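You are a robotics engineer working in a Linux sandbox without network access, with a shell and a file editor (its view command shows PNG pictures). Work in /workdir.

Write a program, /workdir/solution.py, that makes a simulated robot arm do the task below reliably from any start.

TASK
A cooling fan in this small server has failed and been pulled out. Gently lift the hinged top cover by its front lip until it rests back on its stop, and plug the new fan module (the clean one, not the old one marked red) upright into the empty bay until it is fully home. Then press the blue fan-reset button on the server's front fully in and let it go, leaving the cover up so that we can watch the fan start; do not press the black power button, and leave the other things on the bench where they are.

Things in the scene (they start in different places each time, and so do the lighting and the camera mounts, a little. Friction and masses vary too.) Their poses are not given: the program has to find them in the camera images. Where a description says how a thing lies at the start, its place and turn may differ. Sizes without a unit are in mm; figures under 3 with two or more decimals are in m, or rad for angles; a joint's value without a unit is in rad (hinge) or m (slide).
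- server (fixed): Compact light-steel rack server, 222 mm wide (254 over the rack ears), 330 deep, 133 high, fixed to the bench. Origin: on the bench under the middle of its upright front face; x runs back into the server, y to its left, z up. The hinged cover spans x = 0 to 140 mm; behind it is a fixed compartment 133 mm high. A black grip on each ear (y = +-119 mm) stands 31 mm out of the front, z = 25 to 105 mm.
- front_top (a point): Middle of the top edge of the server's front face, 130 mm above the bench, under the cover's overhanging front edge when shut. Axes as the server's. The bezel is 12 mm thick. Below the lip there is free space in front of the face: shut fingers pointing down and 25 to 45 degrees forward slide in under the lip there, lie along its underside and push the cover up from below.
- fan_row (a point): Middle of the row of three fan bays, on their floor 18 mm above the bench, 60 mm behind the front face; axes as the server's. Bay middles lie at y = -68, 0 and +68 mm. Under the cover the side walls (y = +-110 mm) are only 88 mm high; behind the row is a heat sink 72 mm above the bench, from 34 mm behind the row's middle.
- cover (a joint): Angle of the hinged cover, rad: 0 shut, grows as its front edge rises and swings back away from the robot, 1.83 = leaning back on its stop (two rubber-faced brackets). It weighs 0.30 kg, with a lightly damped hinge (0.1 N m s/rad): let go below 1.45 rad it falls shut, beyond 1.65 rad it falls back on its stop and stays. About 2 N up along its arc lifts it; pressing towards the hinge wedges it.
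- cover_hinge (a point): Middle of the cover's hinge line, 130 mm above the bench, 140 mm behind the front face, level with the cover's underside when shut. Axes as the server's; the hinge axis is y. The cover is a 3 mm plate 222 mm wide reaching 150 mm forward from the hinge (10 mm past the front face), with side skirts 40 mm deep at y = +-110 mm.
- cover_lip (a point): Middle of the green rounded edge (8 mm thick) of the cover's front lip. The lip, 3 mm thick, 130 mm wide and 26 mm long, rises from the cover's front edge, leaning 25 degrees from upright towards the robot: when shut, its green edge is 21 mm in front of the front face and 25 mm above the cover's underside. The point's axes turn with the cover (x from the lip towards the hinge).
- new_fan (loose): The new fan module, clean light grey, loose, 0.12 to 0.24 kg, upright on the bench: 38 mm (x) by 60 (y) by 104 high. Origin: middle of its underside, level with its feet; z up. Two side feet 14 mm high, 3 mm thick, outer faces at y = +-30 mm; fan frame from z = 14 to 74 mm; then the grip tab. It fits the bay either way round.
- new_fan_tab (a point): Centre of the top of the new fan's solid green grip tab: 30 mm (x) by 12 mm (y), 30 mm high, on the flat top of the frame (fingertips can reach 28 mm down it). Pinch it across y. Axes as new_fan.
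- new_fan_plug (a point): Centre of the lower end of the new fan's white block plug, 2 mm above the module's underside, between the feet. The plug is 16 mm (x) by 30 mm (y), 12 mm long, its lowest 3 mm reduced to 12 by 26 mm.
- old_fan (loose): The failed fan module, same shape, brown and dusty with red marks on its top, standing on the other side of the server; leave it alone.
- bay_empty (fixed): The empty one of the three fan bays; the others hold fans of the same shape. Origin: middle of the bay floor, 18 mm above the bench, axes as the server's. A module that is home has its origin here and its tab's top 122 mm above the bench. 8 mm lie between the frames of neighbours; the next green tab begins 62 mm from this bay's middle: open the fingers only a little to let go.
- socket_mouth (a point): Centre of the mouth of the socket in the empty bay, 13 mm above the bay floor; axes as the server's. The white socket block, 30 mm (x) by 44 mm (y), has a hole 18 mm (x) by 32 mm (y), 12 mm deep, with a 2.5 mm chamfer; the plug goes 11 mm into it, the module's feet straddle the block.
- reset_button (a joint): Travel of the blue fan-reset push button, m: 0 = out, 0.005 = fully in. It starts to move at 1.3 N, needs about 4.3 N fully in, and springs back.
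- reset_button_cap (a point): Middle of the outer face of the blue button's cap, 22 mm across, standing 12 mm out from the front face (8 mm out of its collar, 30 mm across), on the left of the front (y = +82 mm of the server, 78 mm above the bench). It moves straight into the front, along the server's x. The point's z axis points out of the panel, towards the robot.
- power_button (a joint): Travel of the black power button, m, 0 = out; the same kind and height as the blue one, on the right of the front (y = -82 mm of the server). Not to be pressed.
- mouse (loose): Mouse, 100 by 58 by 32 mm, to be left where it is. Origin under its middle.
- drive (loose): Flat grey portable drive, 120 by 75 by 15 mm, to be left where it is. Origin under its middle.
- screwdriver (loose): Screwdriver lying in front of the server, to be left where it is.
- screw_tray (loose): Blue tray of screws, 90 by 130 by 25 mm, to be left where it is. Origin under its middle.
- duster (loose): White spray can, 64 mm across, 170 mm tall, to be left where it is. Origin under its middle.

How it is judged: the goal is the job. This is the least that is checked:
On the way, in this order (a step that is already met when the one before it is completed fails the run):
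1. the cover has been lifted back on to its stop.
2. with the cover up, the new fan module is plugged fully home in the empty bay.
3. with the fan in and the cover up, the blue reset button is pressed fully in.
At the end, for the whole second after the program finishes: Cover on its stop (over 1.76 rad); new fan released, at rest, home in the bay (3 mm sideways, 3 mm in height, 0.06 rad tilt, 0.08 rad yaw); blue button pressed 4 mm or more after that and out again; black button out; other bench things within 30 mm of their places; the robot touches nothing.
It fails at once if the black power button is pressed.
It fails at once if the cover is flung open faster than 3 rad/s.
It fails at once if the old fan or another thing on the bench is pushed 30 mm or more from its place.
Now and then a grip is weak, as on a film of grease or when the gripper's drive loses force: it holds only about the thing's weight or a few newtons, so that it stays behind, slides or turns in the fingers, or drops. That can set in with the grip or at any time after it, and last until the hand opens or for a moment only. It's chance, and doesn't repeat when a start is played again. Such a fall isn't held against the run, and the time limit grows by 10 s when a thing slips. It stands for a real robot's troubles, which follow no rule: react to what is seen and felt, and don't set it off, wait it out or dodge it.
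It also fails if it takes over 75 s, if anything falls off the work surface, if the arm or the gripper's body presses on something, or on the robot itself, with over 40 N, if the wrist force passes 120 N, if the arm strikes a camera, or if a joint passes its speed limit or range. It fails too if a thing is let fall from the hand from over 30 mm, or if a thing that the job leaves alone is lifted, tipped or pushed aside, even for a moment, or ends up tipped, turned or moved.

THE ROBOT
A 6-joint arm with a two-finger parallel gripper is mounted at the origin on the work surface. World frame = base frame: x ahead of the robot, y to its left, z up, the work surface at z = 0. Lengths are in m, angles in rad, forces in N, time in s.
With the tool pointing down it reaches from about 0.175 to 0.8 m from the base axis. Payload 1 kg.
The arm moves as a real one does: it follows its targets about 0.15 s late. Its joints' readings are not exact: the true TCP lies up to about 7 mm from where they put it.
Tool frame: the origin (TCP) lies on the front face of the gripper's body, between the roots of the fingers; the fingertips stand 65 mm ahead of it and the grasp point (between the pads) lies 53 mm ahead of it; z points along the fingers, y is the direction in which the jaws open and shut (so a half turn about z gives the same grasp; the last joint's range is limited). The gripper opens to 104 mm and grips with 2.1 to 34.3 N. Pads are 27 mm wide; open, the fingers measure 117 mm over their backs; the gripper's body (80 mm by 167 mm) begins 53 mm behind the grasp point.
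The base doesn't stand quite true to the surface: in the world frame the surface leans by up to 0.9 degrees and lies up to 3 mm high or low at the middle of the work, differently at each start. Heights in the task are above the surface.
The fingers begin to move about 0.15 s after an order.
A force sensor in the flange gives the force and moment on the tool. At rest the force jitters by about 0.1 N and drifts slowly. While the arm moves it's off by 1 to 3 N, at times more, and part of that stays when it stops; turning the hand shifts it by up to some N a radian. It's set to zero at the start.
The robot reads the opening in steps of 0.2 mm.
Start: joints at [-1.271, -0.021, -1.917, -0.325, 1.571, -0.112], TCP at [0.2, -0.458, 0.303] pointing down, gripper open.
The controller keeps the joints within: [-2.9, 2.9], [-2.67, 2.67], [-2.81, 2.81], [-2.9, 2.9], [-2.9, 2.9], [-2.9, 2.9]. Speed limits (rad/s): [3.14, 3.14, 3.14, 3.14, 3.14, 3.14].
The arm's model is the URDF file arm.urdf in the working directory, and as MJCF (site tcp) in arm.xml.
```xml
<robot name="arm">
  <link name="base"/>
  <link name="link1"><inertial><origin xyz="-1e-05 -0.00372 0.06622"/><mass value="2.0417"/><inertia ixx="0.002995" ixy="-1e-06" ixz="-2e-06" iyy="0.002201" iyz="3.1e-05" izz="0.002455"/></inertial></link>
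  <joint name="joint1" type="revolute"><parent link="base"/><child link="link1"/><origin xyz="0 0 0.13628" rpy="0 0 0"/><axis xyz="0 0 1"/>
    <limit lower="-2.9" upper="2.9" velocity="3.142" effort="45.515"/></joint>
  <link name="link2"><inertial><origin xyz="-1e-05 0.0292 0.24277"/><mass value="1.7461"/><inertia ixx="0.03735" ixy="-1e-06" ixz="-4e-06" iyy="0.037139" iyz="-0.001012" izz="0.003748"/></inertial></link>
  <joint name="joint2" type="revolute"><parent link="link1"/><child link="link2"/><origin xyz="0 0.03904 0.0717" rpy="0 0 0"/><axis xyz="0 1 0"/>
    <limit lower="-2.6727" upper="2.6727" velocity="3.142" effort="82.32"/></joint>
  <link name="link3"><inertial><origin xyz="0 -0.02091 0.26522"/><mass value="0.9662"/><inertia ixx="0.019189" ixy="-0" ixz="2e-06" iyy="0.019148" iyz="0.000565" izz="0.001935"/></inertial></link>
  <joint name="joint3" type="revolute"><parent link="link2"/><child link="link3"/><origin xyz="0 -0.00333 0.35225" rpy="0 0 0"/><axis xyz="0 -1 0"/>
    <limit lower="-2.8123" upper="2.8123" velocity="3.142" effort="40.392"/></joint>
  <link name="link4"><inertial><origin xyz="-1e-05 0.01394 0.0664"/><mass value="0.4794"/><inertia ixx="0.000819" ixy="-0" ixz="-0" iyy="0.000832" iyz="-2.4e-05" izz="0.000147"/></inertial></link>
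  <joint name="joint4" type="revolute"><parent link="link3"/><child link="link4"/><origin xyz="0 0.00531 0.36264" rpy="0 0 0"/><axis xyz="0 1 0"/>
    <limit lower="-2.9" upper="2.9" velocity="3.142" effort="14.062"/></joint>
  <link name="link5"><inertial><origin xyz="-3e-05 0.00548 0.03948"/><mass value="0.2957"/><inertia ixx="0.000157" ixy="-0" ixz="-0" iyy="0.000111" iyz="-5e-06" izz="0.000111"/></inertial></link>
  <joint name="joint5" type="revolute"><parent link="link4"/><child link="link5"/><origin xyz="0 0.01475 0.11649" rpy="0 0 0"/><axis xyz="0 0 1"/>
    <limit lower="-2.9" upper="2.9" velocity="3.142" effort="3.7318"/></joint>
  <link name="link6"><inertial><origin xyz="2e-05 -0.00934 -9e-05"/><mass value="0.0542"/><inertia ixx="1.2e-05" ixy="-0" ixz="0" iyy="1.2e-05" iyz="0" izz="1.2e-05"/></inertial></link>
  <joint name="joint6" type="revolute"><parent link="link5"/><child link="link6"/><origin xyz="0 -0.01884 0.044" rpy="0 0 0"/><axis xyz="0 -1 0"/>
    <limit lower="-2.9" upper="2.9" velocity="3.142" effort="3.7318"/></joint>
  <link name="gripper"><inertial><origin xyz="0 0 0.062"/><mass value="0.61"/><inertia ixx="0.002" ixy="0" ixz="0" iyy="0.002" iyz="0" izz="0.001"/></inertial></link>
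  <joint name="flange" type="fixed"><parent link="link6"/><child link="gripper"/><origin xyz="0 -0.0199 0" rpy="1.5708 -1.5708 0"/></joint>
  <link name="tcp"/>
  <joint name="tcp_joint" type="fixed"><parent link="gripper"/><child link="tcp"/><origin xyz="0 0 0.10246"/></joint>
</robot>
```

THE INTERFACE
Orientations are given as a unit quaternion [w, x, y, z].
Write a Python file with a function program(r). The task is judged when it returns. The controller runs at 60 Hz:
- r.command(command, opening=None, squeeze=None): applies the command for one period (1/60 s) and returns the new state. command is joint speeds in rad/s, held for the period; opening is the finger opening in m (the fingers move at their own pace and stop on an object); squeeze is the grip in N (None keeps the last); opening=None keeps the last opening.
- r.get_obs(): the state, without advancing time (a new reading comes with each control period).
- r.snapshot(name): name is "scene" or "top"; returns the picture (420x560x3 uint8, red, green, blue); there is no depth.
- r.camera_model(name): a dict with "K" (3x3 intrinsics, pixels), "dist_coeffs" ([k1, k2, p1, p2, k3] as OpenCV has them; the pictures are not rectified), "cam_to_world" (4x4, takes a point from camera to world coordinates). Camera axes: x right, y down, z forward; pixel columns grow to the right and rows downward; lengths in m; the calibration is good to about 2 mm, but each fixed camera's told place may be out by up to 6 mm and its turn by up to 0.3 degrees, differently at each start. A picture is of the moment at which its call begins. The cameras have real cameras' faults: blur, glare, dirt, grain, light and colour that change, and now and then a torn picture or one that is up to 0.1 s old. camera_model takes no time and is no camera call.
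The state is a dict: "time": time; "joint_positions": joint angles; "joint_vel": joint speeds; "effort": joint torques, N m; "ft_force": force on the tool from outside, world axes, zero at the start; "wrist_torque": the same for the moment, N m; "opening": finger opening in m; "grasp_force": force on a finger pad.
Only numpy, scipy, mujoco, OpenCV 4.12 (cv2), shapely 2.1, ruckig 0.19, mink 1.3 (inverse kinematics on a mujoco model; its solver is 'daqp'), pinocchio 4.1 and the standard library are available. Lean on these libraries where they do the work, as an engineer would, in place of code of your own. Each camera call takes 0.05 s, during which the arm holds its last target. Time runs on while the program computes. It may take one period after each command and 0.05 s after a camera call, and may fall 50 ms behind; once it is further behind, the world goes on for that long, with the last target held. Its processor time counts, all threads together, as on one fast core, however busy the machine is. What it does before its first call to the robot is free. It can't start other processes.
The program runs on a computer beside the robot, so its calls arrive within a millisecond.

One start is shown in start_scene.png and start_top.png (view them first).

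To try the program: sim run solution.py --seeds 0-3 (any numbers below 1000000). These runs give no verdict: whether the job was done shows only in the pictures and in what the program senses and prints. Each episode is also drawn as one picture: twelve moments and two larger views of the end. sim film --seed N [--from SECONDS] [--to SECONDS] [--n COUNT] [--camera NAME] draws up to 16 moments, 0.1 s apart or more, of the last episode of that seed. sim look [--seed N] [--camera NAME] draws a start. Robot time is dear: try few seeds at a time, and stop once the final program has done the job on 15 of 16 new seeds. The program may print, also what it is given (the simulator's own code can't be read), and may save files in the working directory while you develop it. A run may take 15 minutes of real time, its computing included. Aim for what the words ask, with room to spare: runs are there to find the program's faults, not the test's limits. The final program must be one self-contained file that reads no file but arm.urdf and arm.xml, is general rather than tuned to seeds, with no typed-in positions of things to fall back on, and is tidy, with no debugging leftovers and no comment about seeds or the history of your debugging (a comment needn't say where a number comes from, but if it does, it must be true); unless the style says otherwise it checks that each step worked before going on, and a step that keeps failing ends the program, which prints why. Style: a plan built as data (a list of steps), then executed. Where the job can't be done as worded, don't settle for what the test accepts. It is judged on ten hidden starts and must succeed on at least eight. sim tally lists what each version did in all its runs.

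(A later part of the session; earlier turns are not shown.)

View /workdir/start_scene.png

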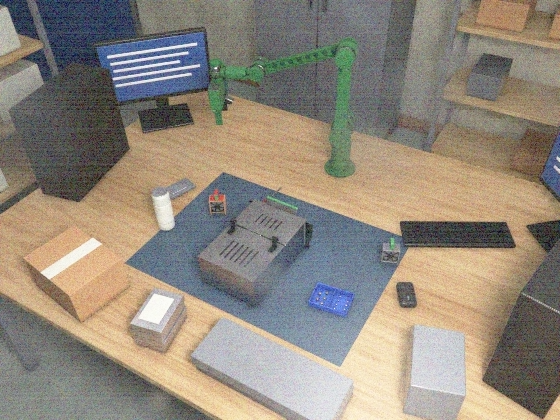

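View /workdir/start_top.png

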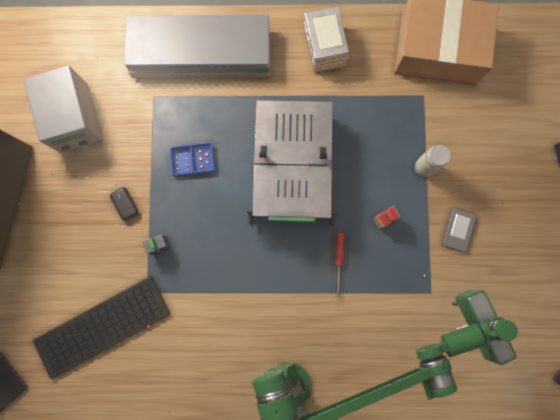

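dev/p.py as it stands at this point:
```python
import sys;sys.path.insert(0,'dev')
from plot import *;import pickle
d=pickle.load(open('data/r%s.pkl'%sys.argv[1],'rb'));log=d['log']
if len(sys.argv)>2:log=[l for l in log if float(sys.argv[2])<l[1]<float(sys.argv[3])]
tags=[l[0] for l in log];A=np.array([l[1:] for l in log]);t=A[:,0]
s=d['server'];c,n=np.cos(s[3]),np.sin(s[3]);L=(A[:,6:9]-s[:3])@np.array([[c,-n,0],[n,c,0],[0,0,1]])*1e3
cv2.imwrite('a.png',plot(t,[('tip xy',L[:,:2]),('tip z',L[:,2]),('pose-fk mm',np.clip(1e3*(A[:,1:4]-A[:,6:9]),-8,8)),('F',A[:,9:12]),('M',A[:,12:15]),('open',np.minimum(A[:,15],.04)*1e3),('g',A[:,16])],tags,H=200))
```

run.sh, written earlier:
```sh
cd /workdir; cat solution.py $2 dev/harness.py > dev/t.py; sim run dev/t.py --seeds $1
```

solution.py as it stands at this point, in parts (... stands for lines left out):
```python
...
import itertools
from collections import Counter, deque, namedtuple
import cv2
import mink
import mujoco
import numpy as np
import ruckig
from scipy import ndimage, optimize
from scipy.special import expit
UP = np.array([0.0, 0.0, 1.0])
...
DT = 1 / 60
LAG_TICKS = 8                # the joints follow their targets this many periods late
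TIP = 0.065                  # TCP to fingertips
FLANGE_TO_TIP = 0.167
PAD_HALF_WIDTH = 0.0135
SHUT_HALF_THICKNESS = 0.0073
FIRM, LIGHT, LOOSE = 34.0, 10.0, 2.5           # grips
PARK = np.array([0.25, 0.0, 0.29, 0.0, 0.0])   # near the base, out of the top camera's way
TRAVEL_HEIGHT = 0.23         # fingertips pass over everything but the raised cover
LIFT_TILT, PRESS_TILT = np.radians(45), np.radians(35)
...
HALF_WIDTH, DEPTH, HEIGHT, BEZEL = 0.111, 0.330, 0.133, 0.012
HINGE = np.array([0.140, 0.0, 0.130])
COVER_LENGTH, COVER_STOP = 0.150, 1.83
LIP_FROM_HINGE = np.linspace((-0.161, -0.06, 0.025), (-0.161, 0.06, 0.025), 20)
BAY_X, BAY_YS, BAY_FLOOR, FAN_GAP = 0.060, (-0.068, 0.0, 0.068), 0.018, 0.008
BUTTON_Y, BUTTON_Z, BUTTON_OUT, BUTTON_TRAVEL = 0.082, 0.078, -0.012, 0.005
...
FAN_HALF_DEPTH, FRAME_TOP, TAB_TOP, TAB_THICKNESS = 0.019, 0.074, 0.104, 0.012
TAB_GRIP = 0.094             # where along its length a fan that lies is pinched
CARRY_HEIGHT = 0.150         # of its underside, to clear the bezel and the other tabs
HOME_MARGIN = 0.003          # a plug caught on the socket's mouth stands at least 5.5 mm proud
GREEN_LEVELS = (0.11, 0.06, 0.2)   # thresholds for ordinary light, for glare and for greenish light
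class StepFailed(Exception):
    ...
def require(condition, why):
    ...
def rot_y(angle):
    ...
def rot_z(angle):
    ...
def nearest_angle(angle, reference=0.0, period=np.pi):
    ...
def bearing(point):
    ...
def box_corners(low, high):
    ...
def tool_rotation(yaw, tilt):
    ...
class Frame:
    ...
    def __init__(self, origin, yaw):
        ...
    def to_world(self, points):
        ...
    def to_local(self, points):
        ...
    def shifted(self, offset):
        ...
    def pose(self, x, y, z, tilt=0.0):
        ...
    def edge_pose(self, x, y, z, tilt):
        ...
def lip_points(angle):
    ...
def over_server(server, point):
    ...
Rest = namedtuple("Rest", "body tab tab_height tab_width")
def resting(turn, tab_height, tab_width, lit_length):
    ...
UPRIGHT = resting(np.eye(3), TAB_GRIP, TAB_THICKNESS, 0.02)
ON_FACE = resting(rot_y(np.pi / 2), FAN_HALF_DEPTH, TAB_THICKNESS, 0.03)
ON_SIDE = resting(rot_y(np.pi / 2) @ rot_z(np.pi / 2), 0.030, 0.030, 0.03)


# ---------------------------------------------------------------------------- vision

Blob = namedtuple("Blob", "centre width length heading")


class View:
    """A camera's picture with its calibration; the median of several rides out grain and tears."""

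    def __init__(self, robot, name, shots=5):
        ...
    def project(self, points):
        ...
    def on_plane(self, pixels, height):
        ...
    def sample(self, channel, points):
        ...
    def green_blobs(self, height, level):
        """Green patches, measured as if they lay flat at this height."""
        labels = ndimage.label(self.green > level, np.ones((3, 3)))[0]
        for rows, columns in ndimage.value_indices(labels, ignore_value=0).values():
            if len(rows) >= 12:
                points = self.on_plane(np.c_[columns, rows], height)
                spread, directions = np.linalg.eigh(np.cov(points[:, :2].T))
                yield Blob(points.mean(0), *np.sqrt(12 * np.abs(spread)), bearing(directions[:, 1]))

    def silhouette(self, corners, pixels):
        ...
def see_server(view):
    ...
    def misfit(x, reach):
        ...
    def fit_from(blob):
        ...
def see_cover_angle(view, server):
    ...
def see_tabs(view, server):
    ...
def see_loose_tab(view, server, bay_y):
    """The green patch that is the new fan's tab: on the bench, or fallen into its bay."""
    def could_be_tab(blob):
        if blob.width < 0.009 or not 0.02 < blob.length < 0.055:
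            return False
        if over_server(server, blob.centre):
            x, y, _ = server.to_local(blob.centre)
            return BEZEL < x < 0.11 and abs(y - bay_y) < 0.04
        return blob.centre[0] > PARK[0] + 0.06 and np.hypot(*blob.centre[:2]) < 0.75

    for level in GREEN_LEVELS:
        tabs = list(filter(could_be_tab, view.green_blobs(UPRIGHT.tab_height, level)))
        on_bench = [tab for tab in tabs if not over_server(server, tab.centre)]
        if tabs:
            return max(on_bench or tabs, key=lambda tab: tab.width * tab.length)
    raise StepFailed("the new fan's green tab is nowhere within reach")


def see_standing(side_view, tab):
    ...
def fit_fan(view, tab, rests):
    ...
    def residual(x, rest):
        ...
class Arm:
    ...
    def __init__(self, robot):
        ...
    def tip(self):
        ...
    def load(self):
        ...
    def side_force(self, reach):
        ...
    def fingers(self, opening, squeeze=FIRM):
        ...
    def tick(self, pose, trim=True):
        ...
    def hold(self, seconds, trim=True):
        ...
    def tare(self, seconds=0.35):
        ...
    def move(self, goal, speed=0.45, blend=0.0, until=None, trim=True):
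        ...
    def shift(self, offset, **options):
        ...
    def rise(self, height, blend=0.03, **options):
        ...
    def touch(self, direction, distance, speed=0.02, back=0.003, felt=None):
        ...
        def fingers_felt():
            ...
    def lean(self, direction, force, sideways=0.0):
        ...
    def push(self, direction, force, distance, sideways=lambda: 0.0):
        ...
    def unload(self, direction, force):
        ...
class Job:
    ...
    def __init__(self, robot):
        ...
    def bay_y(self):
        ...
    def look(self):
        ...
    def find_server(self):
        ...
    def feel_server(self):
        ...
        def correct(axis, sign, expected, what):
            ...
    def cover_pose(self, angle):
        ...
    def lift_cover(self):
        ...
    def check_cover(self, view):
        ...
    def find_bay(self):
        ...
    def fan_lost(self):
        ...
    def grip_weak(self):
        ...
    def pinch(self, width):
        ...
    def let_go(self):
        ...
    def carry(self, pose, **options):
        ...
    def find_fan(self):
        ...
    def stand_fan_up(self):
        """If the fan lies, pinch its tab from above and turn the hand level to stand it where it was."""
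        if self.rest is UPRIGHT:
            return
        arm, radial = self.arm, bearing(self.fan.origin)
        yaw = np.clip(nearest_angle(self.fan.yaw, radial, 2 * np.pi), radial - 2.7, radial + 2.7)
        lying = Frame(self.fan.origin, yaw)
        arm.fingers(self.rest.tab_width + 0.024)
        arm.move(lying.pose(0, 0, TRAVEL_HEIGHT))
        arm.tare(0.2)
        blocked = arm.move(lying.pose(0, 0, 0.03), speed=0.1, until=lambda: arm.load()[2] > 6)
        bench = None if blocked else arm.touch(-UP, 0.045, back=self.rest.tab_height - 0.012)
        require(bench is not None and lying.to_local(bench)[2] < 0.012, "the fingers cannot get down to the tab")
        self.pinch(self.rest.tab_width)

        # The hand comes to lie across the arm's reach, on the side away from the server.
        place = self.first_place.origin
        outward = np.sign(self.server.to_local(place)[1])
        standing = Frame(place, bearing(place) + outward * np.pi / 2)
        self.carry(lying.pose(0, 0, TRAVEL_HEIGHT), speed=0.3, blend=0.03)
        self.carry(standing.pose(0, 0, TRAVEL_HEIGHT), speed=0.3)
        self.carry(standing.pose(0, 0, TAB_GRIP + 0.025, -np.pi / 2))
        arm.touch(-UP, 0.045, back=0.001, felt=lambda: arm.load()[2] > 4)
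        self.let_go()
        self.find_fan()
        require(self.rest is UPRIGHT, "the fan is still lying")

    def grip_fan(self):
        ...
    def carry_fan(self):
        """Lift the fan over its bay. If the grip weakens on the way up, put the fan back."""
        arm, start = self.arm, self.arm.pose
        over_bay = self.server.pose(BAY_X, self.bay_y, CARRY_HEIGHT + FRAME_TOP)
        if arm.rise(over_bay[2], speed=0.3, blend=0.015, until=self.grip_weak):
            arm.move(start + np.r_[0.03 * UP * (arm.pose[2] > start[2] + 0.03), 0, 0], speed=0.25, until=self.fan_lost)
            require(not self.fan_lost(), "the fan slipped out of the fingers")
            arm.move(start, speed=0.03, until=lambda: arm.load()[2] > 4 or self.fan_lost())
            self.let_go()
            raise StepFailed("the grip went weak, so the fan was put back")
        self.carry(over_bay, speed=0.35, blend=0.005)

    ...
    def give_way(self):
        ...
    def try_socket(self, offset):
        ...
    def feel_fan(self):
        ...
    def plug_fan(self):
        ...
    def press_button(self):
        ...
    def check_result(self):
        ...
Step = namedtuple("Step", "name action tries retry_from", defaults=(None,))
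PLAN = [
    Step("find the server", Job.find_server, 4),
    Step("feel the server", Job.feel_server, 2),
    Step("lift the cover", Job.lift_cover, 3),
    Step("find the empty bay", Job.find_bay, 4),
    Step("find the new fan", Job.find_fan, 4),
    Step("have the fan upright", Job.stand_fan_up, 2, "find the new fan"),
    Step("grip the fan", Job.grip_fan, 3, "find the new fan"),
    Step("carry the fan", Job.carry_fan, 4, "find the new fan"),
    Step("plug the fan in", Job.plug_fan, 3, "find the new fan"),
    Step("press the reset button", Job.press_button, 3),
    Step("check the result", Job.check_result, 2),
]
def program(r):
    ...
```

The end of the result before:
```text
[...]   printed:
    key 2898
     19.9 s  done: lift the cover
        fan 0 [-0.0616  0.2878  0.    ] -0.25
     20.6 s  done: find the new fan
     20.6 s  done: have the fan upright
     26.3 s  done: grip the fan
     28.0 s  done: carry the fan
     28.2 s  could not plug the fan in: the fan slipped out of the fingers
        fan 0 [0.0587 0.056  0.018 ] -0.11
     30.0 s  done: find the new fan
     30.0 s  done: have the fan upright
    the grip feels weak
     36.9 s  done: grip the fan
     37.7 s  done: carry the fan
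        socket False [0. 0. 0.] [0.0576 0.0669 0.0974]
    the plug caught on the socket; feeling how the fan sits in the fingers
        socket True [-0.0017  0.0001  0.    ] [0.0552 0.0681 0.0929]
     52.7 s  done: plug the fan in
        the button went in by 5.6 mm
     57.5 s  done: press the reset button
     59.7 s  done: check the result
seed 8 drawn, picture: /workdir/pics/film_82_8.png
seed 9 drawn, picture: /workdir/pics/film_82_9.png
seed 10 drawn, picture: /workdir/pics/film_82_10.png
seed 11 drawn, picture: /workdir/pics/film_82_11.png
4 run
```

```bash
cd /workdir; sim film --seed 9 --from 30 --to 46 --n 16; sim film --seed 8 --from 30 --to 46 --n 16; python dev/p.py 3328 29 46; cp a.png c.png; python dev/p.py 3192 28 47; python - <<'E'
import pickle,cv2,numpy as np
z=lambda a,s:cv2.resize(a.astype('f4'),None,fx=s,fy=s,interpolation=cv2.INTER_CUBIC)[...,::-1].clip(0,255).astype('u1')
R=[]
for k in '3328 3192 3459 2898'.split():
    V=[v for v in pickle.load(open('data/r%s.pkl'%k,'rb'))['views'] if v[1]=='top']
    R.append(np.hstack([z(V[i][3][130:290,120:460],2.7) for i in (4,5)]))
cv2.imwrite('b.png',np.vstack(R))
cv2.imwrite('a.png',np.vstack([cv2.resize(cv2.imread(f)[200:],None,fx=1,fy=.7,interpolation=cv2.INTER_AREA) for f in('c.png','a.png')]))
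E
```

View /workdir/b.png

View /workdir/a.png

```text
picture: /workdir/pics/part_1_9.png
picture: /workdir/pics/part_2_8.png
```

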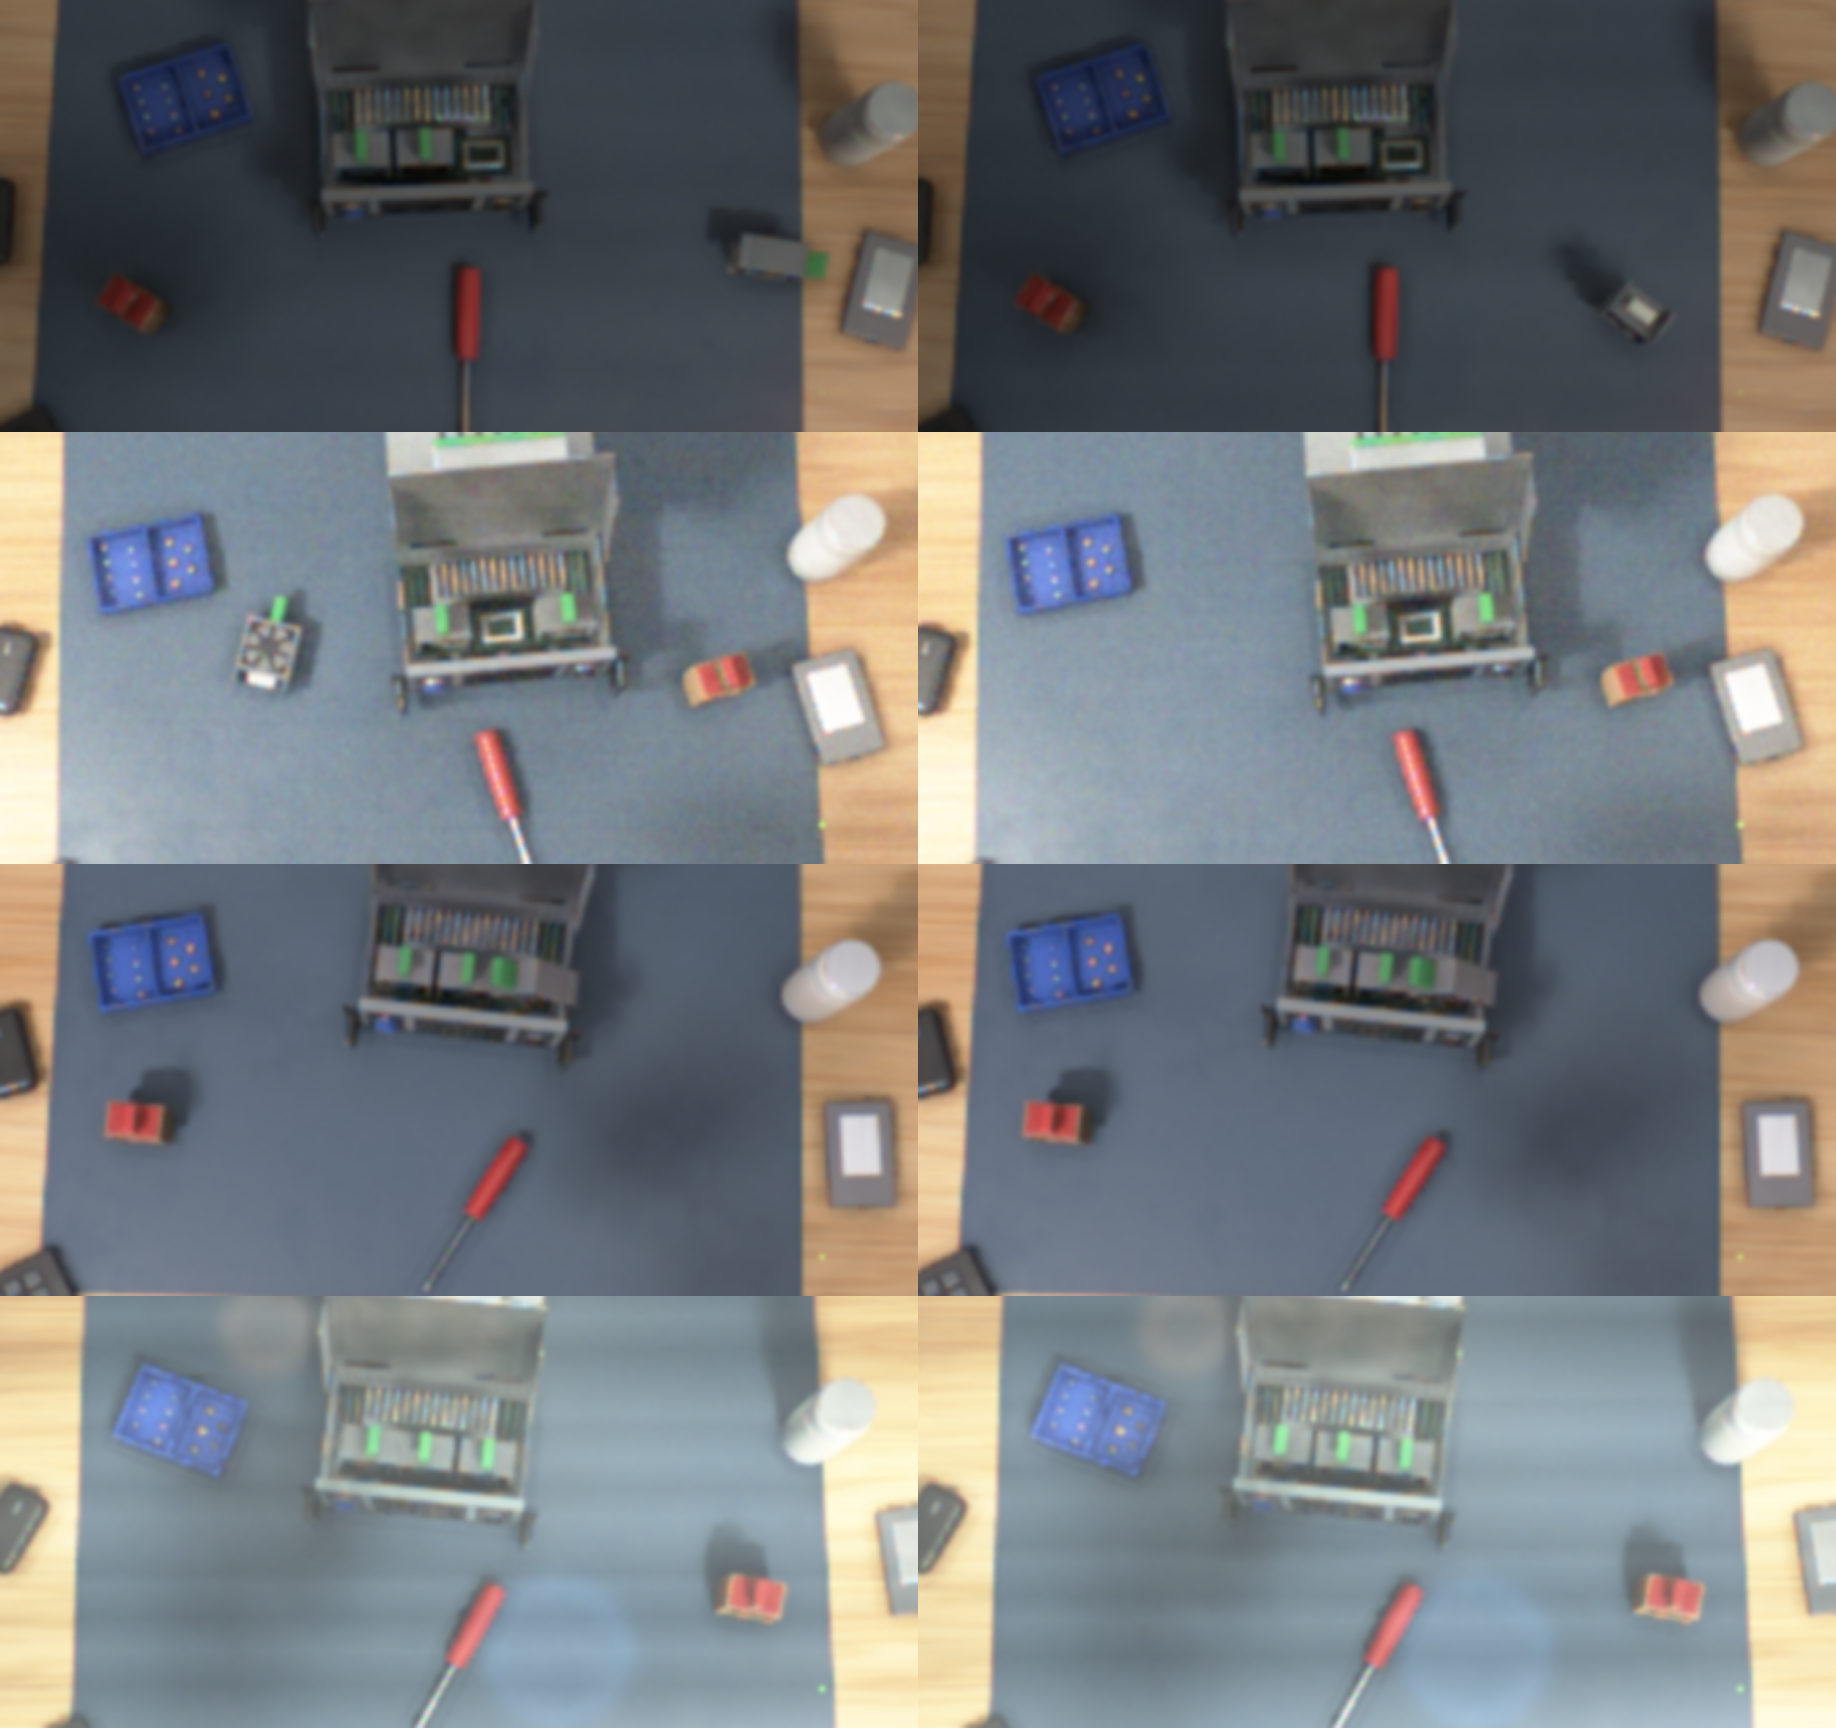

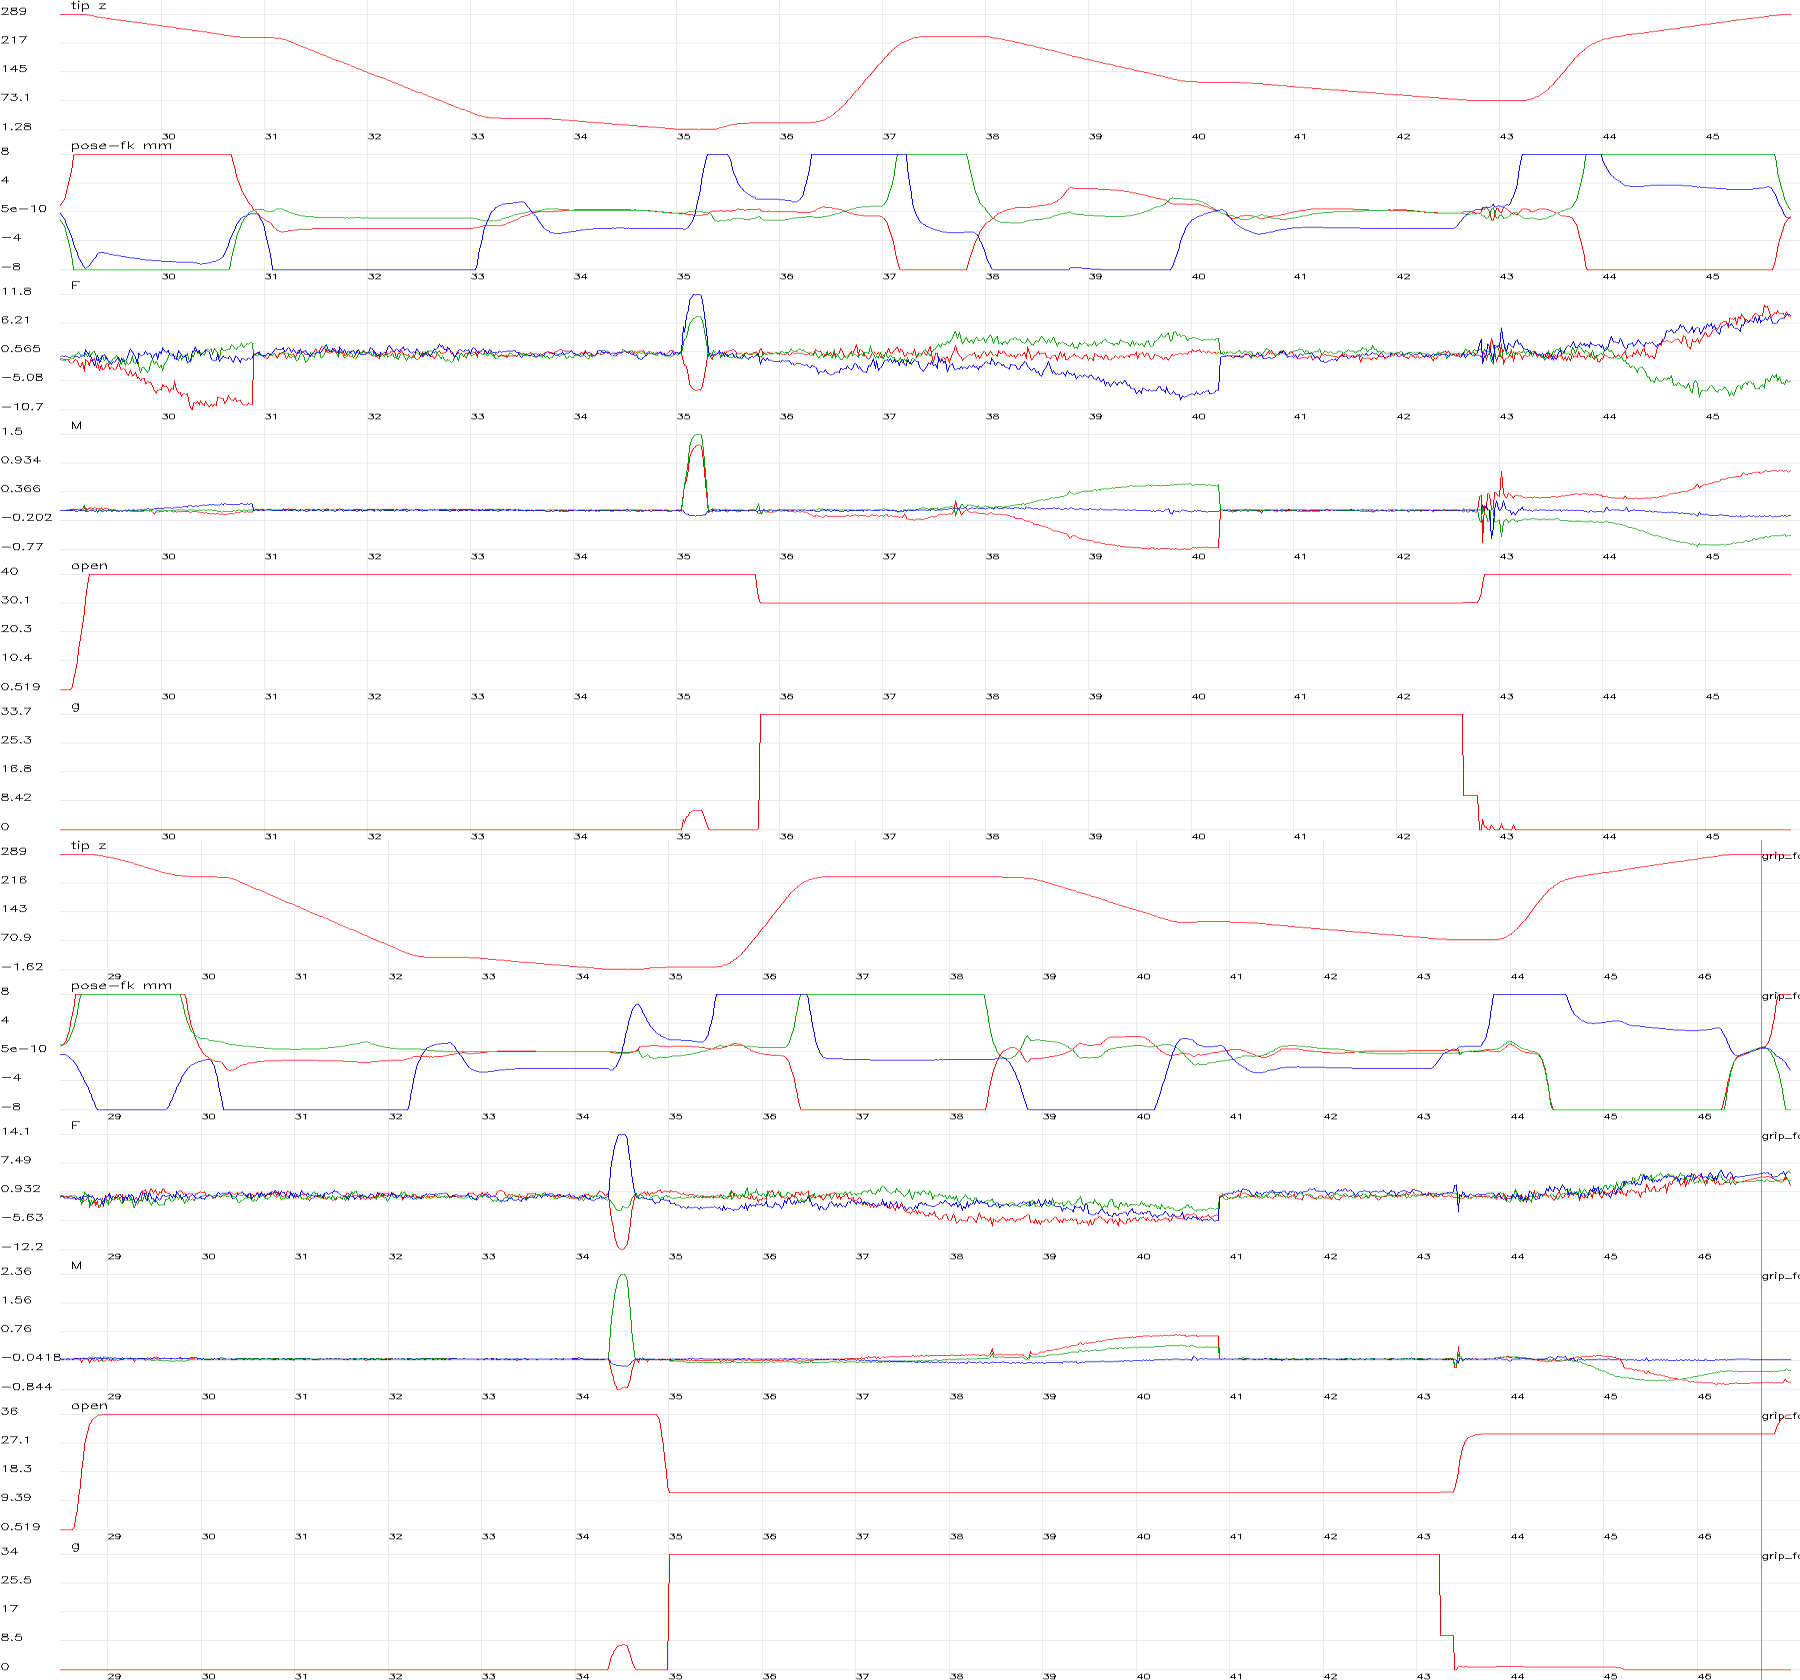

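```bash
cd /workdir; python - <<'E'
s=open('solution.py').read()
def R(a,b):
    global s
    assert s.count(a)==1,a
    s=s.replace(a,b)
R("nearest_angle(self.fan.yaw, radial, 2 * np.pi), radial","nearest_angle(self.fan.yaw + np.pi, radial, 2 * np.pi), radial")
R('''        arm.touch(-UP, 0.045, back=0.001, felt=lambda: arm.load()[2] > 4)
        self.let_go()
''','''        bench = arm.touch(-UP, 0.05, back=0.001, felt=lambda: arm.load()[2] > 4)
        self.let_go()
        require(bench is not None, "the fan's feet did not meet the bench")
''')
R('"centre width length heading"','"centre width length heading peak"')
R('''                yield Blob(points.mean(0), *np.sqrt(12 * np.abs(spread)), bearing(directions[:, 1]))''','''                yield Blob(points.mean(0), *np.sqrt(12 * np.abs(spread)), bearing(directions[:, 1]),
                           self.green[rows, columns].max())''')
R('''    def could_be_tab(blob):
''','''    tab_green = see_tabs(view, server).max()        # the circuit board is a duller green

    def could_be_tab(blob):
''')
R("abs(y - bay_y) < 0.04","abs(y - bay_y) < 0.04 and blob.peak > 0.75 * tab_green")
R('''            arm.move(start + np.r_[0.03 * UP * (arm.pose[2] > start[2] + 0.03), 0, 0], speed=0.25, until=self.fan_lost)
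            require(not self.fan_lost(), "the fan slipped out of the fingers")
''','''            self.carry(np.r_[start[:2], min(arm.pose[2], start[2] + 0.03), start[3:]], speed=0.25)
''')
open('solution.py','w').write(s)
E
for s in 8-9 13-14; do bash dev/run.sh $s dev/inj_drop.py | grep -v 'done: f[ie][ne][dl] the [se]\|seen'; done
```

```text
seed 8: ran (69.47 s, 0.52 s of it while the program computed)
  peaks (forces smoothed over 0.04 s; joint_speed as a share of its limit): {'wrist_N': 14.95, 'joint_speed': 0.71}
  printed:
    key 3328
     19.4 s  done: lift the cover
        fan 0 [-0.1278 -0.2969  0.    ] 0.31
     20.2 s  done: find the new fan
     20.2 s  done: have the fan upright
     25.6 s  done: grip the fan
     27.0 s  could not carry the fan: the fan slipped out of the fingers
        fan 1 [ 0.0574 -0.3363  0.    ] -0.24
     29.0 s  done: find the new fan
    the grip feels weak
        fan 0 [-0.1323 -0.3074  0.    ] 1.0
     47.6 s  done: have the fan upright
     53.1 s  done: grip the fan
     54.9 s  done: carry the fan
        socket True [0. 0. 0.] [ 0.0557 -0.0677  0.0928]
     61.1 s  done: plug the fan in
        the button went in by 5.3 mm
     65.9 s  done: press the reset button
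     68.0 s  done: check the result
seed 9: ran (68.6 s, 0.47 s of it while the program computed)
  peaks (forces smoothed over 0.04 s; joint_speed as a share of its limit): {'wrist_N': 16.06, 'joint_speed': 0.71}
  printed:
    key 3192
     18.5 s  done: lift the cover
        fan 0 [-0.0431  0.4163  0.    ] -0.01
     19.3 s  done: find the new fan
     19.3 s  done: have the fan upright
     24.9 s  done: grip the fan
     26.5 s  could not carry the fan: the fan slipped out of the fingers
        fan 1 [0.1166 0.2743 0.    ] 0.05
     28.5 s  done: find the new fan
        fan 0 [-0.0505  0.4273  0.    ] -0.97
     46.3 s  done: have the fan upright
     51.9 s  done: grip the fan
     54.1 s  done: carry the fan
        socket True [0. 0. 0.] [0.0563 0.0001 0.0928]
     60.3 s  done: plug the fan in
        the button went in by 5.4 mm
     65.1 s  done: press the reset button
     67.2 s  done: check the result
seed 8 drawn, picture: /workdir/pics/film_84_8.png
seed 9 drawn, picture: /workdir/pics/film_84_9.png
2 run
seed 13: ran (70.09 s, 0.46 s of it while the program computed)
  peaks (forces smoothed over 0.04 s; joint_speed as a share of its limit): {'wrist_N': 15.8, 'joint_speed': 0.71}
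  printed:
    key 3409
     19.1 s  done: lift the cover
        fan 0 [-0.0446 -0.3286  0.    ] 0.16
     19.9 s  done: find the new fan
     19.9 s  done: have the fan upright
     25.4 s  done: grip the fan
     26.9 s  could not carry the fan: the fan slipped out of the fingers
        fan 2 [ 0.0731 -0.3926  0.    ] -1.23
     29.0 s  done: find the new fan
        fan 0 [-0.0456 -0.344   0.    ] -0.53
     48.2 s  done: have the fan upright
     53.8 s  done: grip the fan
     55.8 s  done: carry the fan
        socket True [0. 0. 0.] [ 0.0583 -0.0002  0.093 ]
     61.6 s  done: plug the fan in
        the button went in by 5.4 mm
     66.5 s  done: press the reset button
     68.7 s  done: check the result
seed 14: stopped at 75.00 s: out of time (75.0 s, 0.21 s of it while the program computed)
  peaks (forces smoothed over 0.04 s; joint_speed as a share of its limit): {'wrist_N': 15.81, 'joint_speed': 0.69}
  printed:
    key 3123
     19.0 s  done: lift the cover
        fan 0 [-0.135  -0.2892  0.    ] 0.27
     19.8 s  done: find the new fan
     19.8 s  done: have the fan upright
     25.4 s  done: grip the fan
     27.1 s  done: carry the fan
     27.8 s  could not plug the fan in: the fan slipped out of the fingers
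        fan 0 [ 0.0294 -0.0704  0.018 ] 0.09
     30.0 s  done: find the new fan
     30.0 s  done: have the fan upright
     35.7 s  done: grip the fan
     36.7 s  done: carry the fan
        socket False [0. 0. 0.] [ 0.0564 -0.0678  0.1039]
    the plug caught on the socket; feeling how the fan sits in the fingers
        socket False [-0.0066 -0.0005  0.    ] [ 0.0495 -0.0678  0.1004]
    the plug caught on the socket; feeling how the fan sits in the fingers
        socket False [-0.0068 -0.0005  0.    ] [ 0.0494 -0.0677  0.1005]
     59.0 s  could not plug the fan in: the plug does not go into the socket
        fan 0 [ 0.0593 -0.068   0.018 ] 0.09
     61.0 s  done: find the new fan
     61.0 s  done: have the fan upright
     67.3 s  done: grip the fan
     68.0 s  done: carry the fan
        socket True [0. 0. 0.] [ 0.0563 -0.0678  0.0932]
     73.9 s  done: plug the fan in
seed 13 drawn, picture: /workdir/pics/film_86_13.png
seed 14 drawn, picture: /workdir/pics/film_86_14.png
2 run
```

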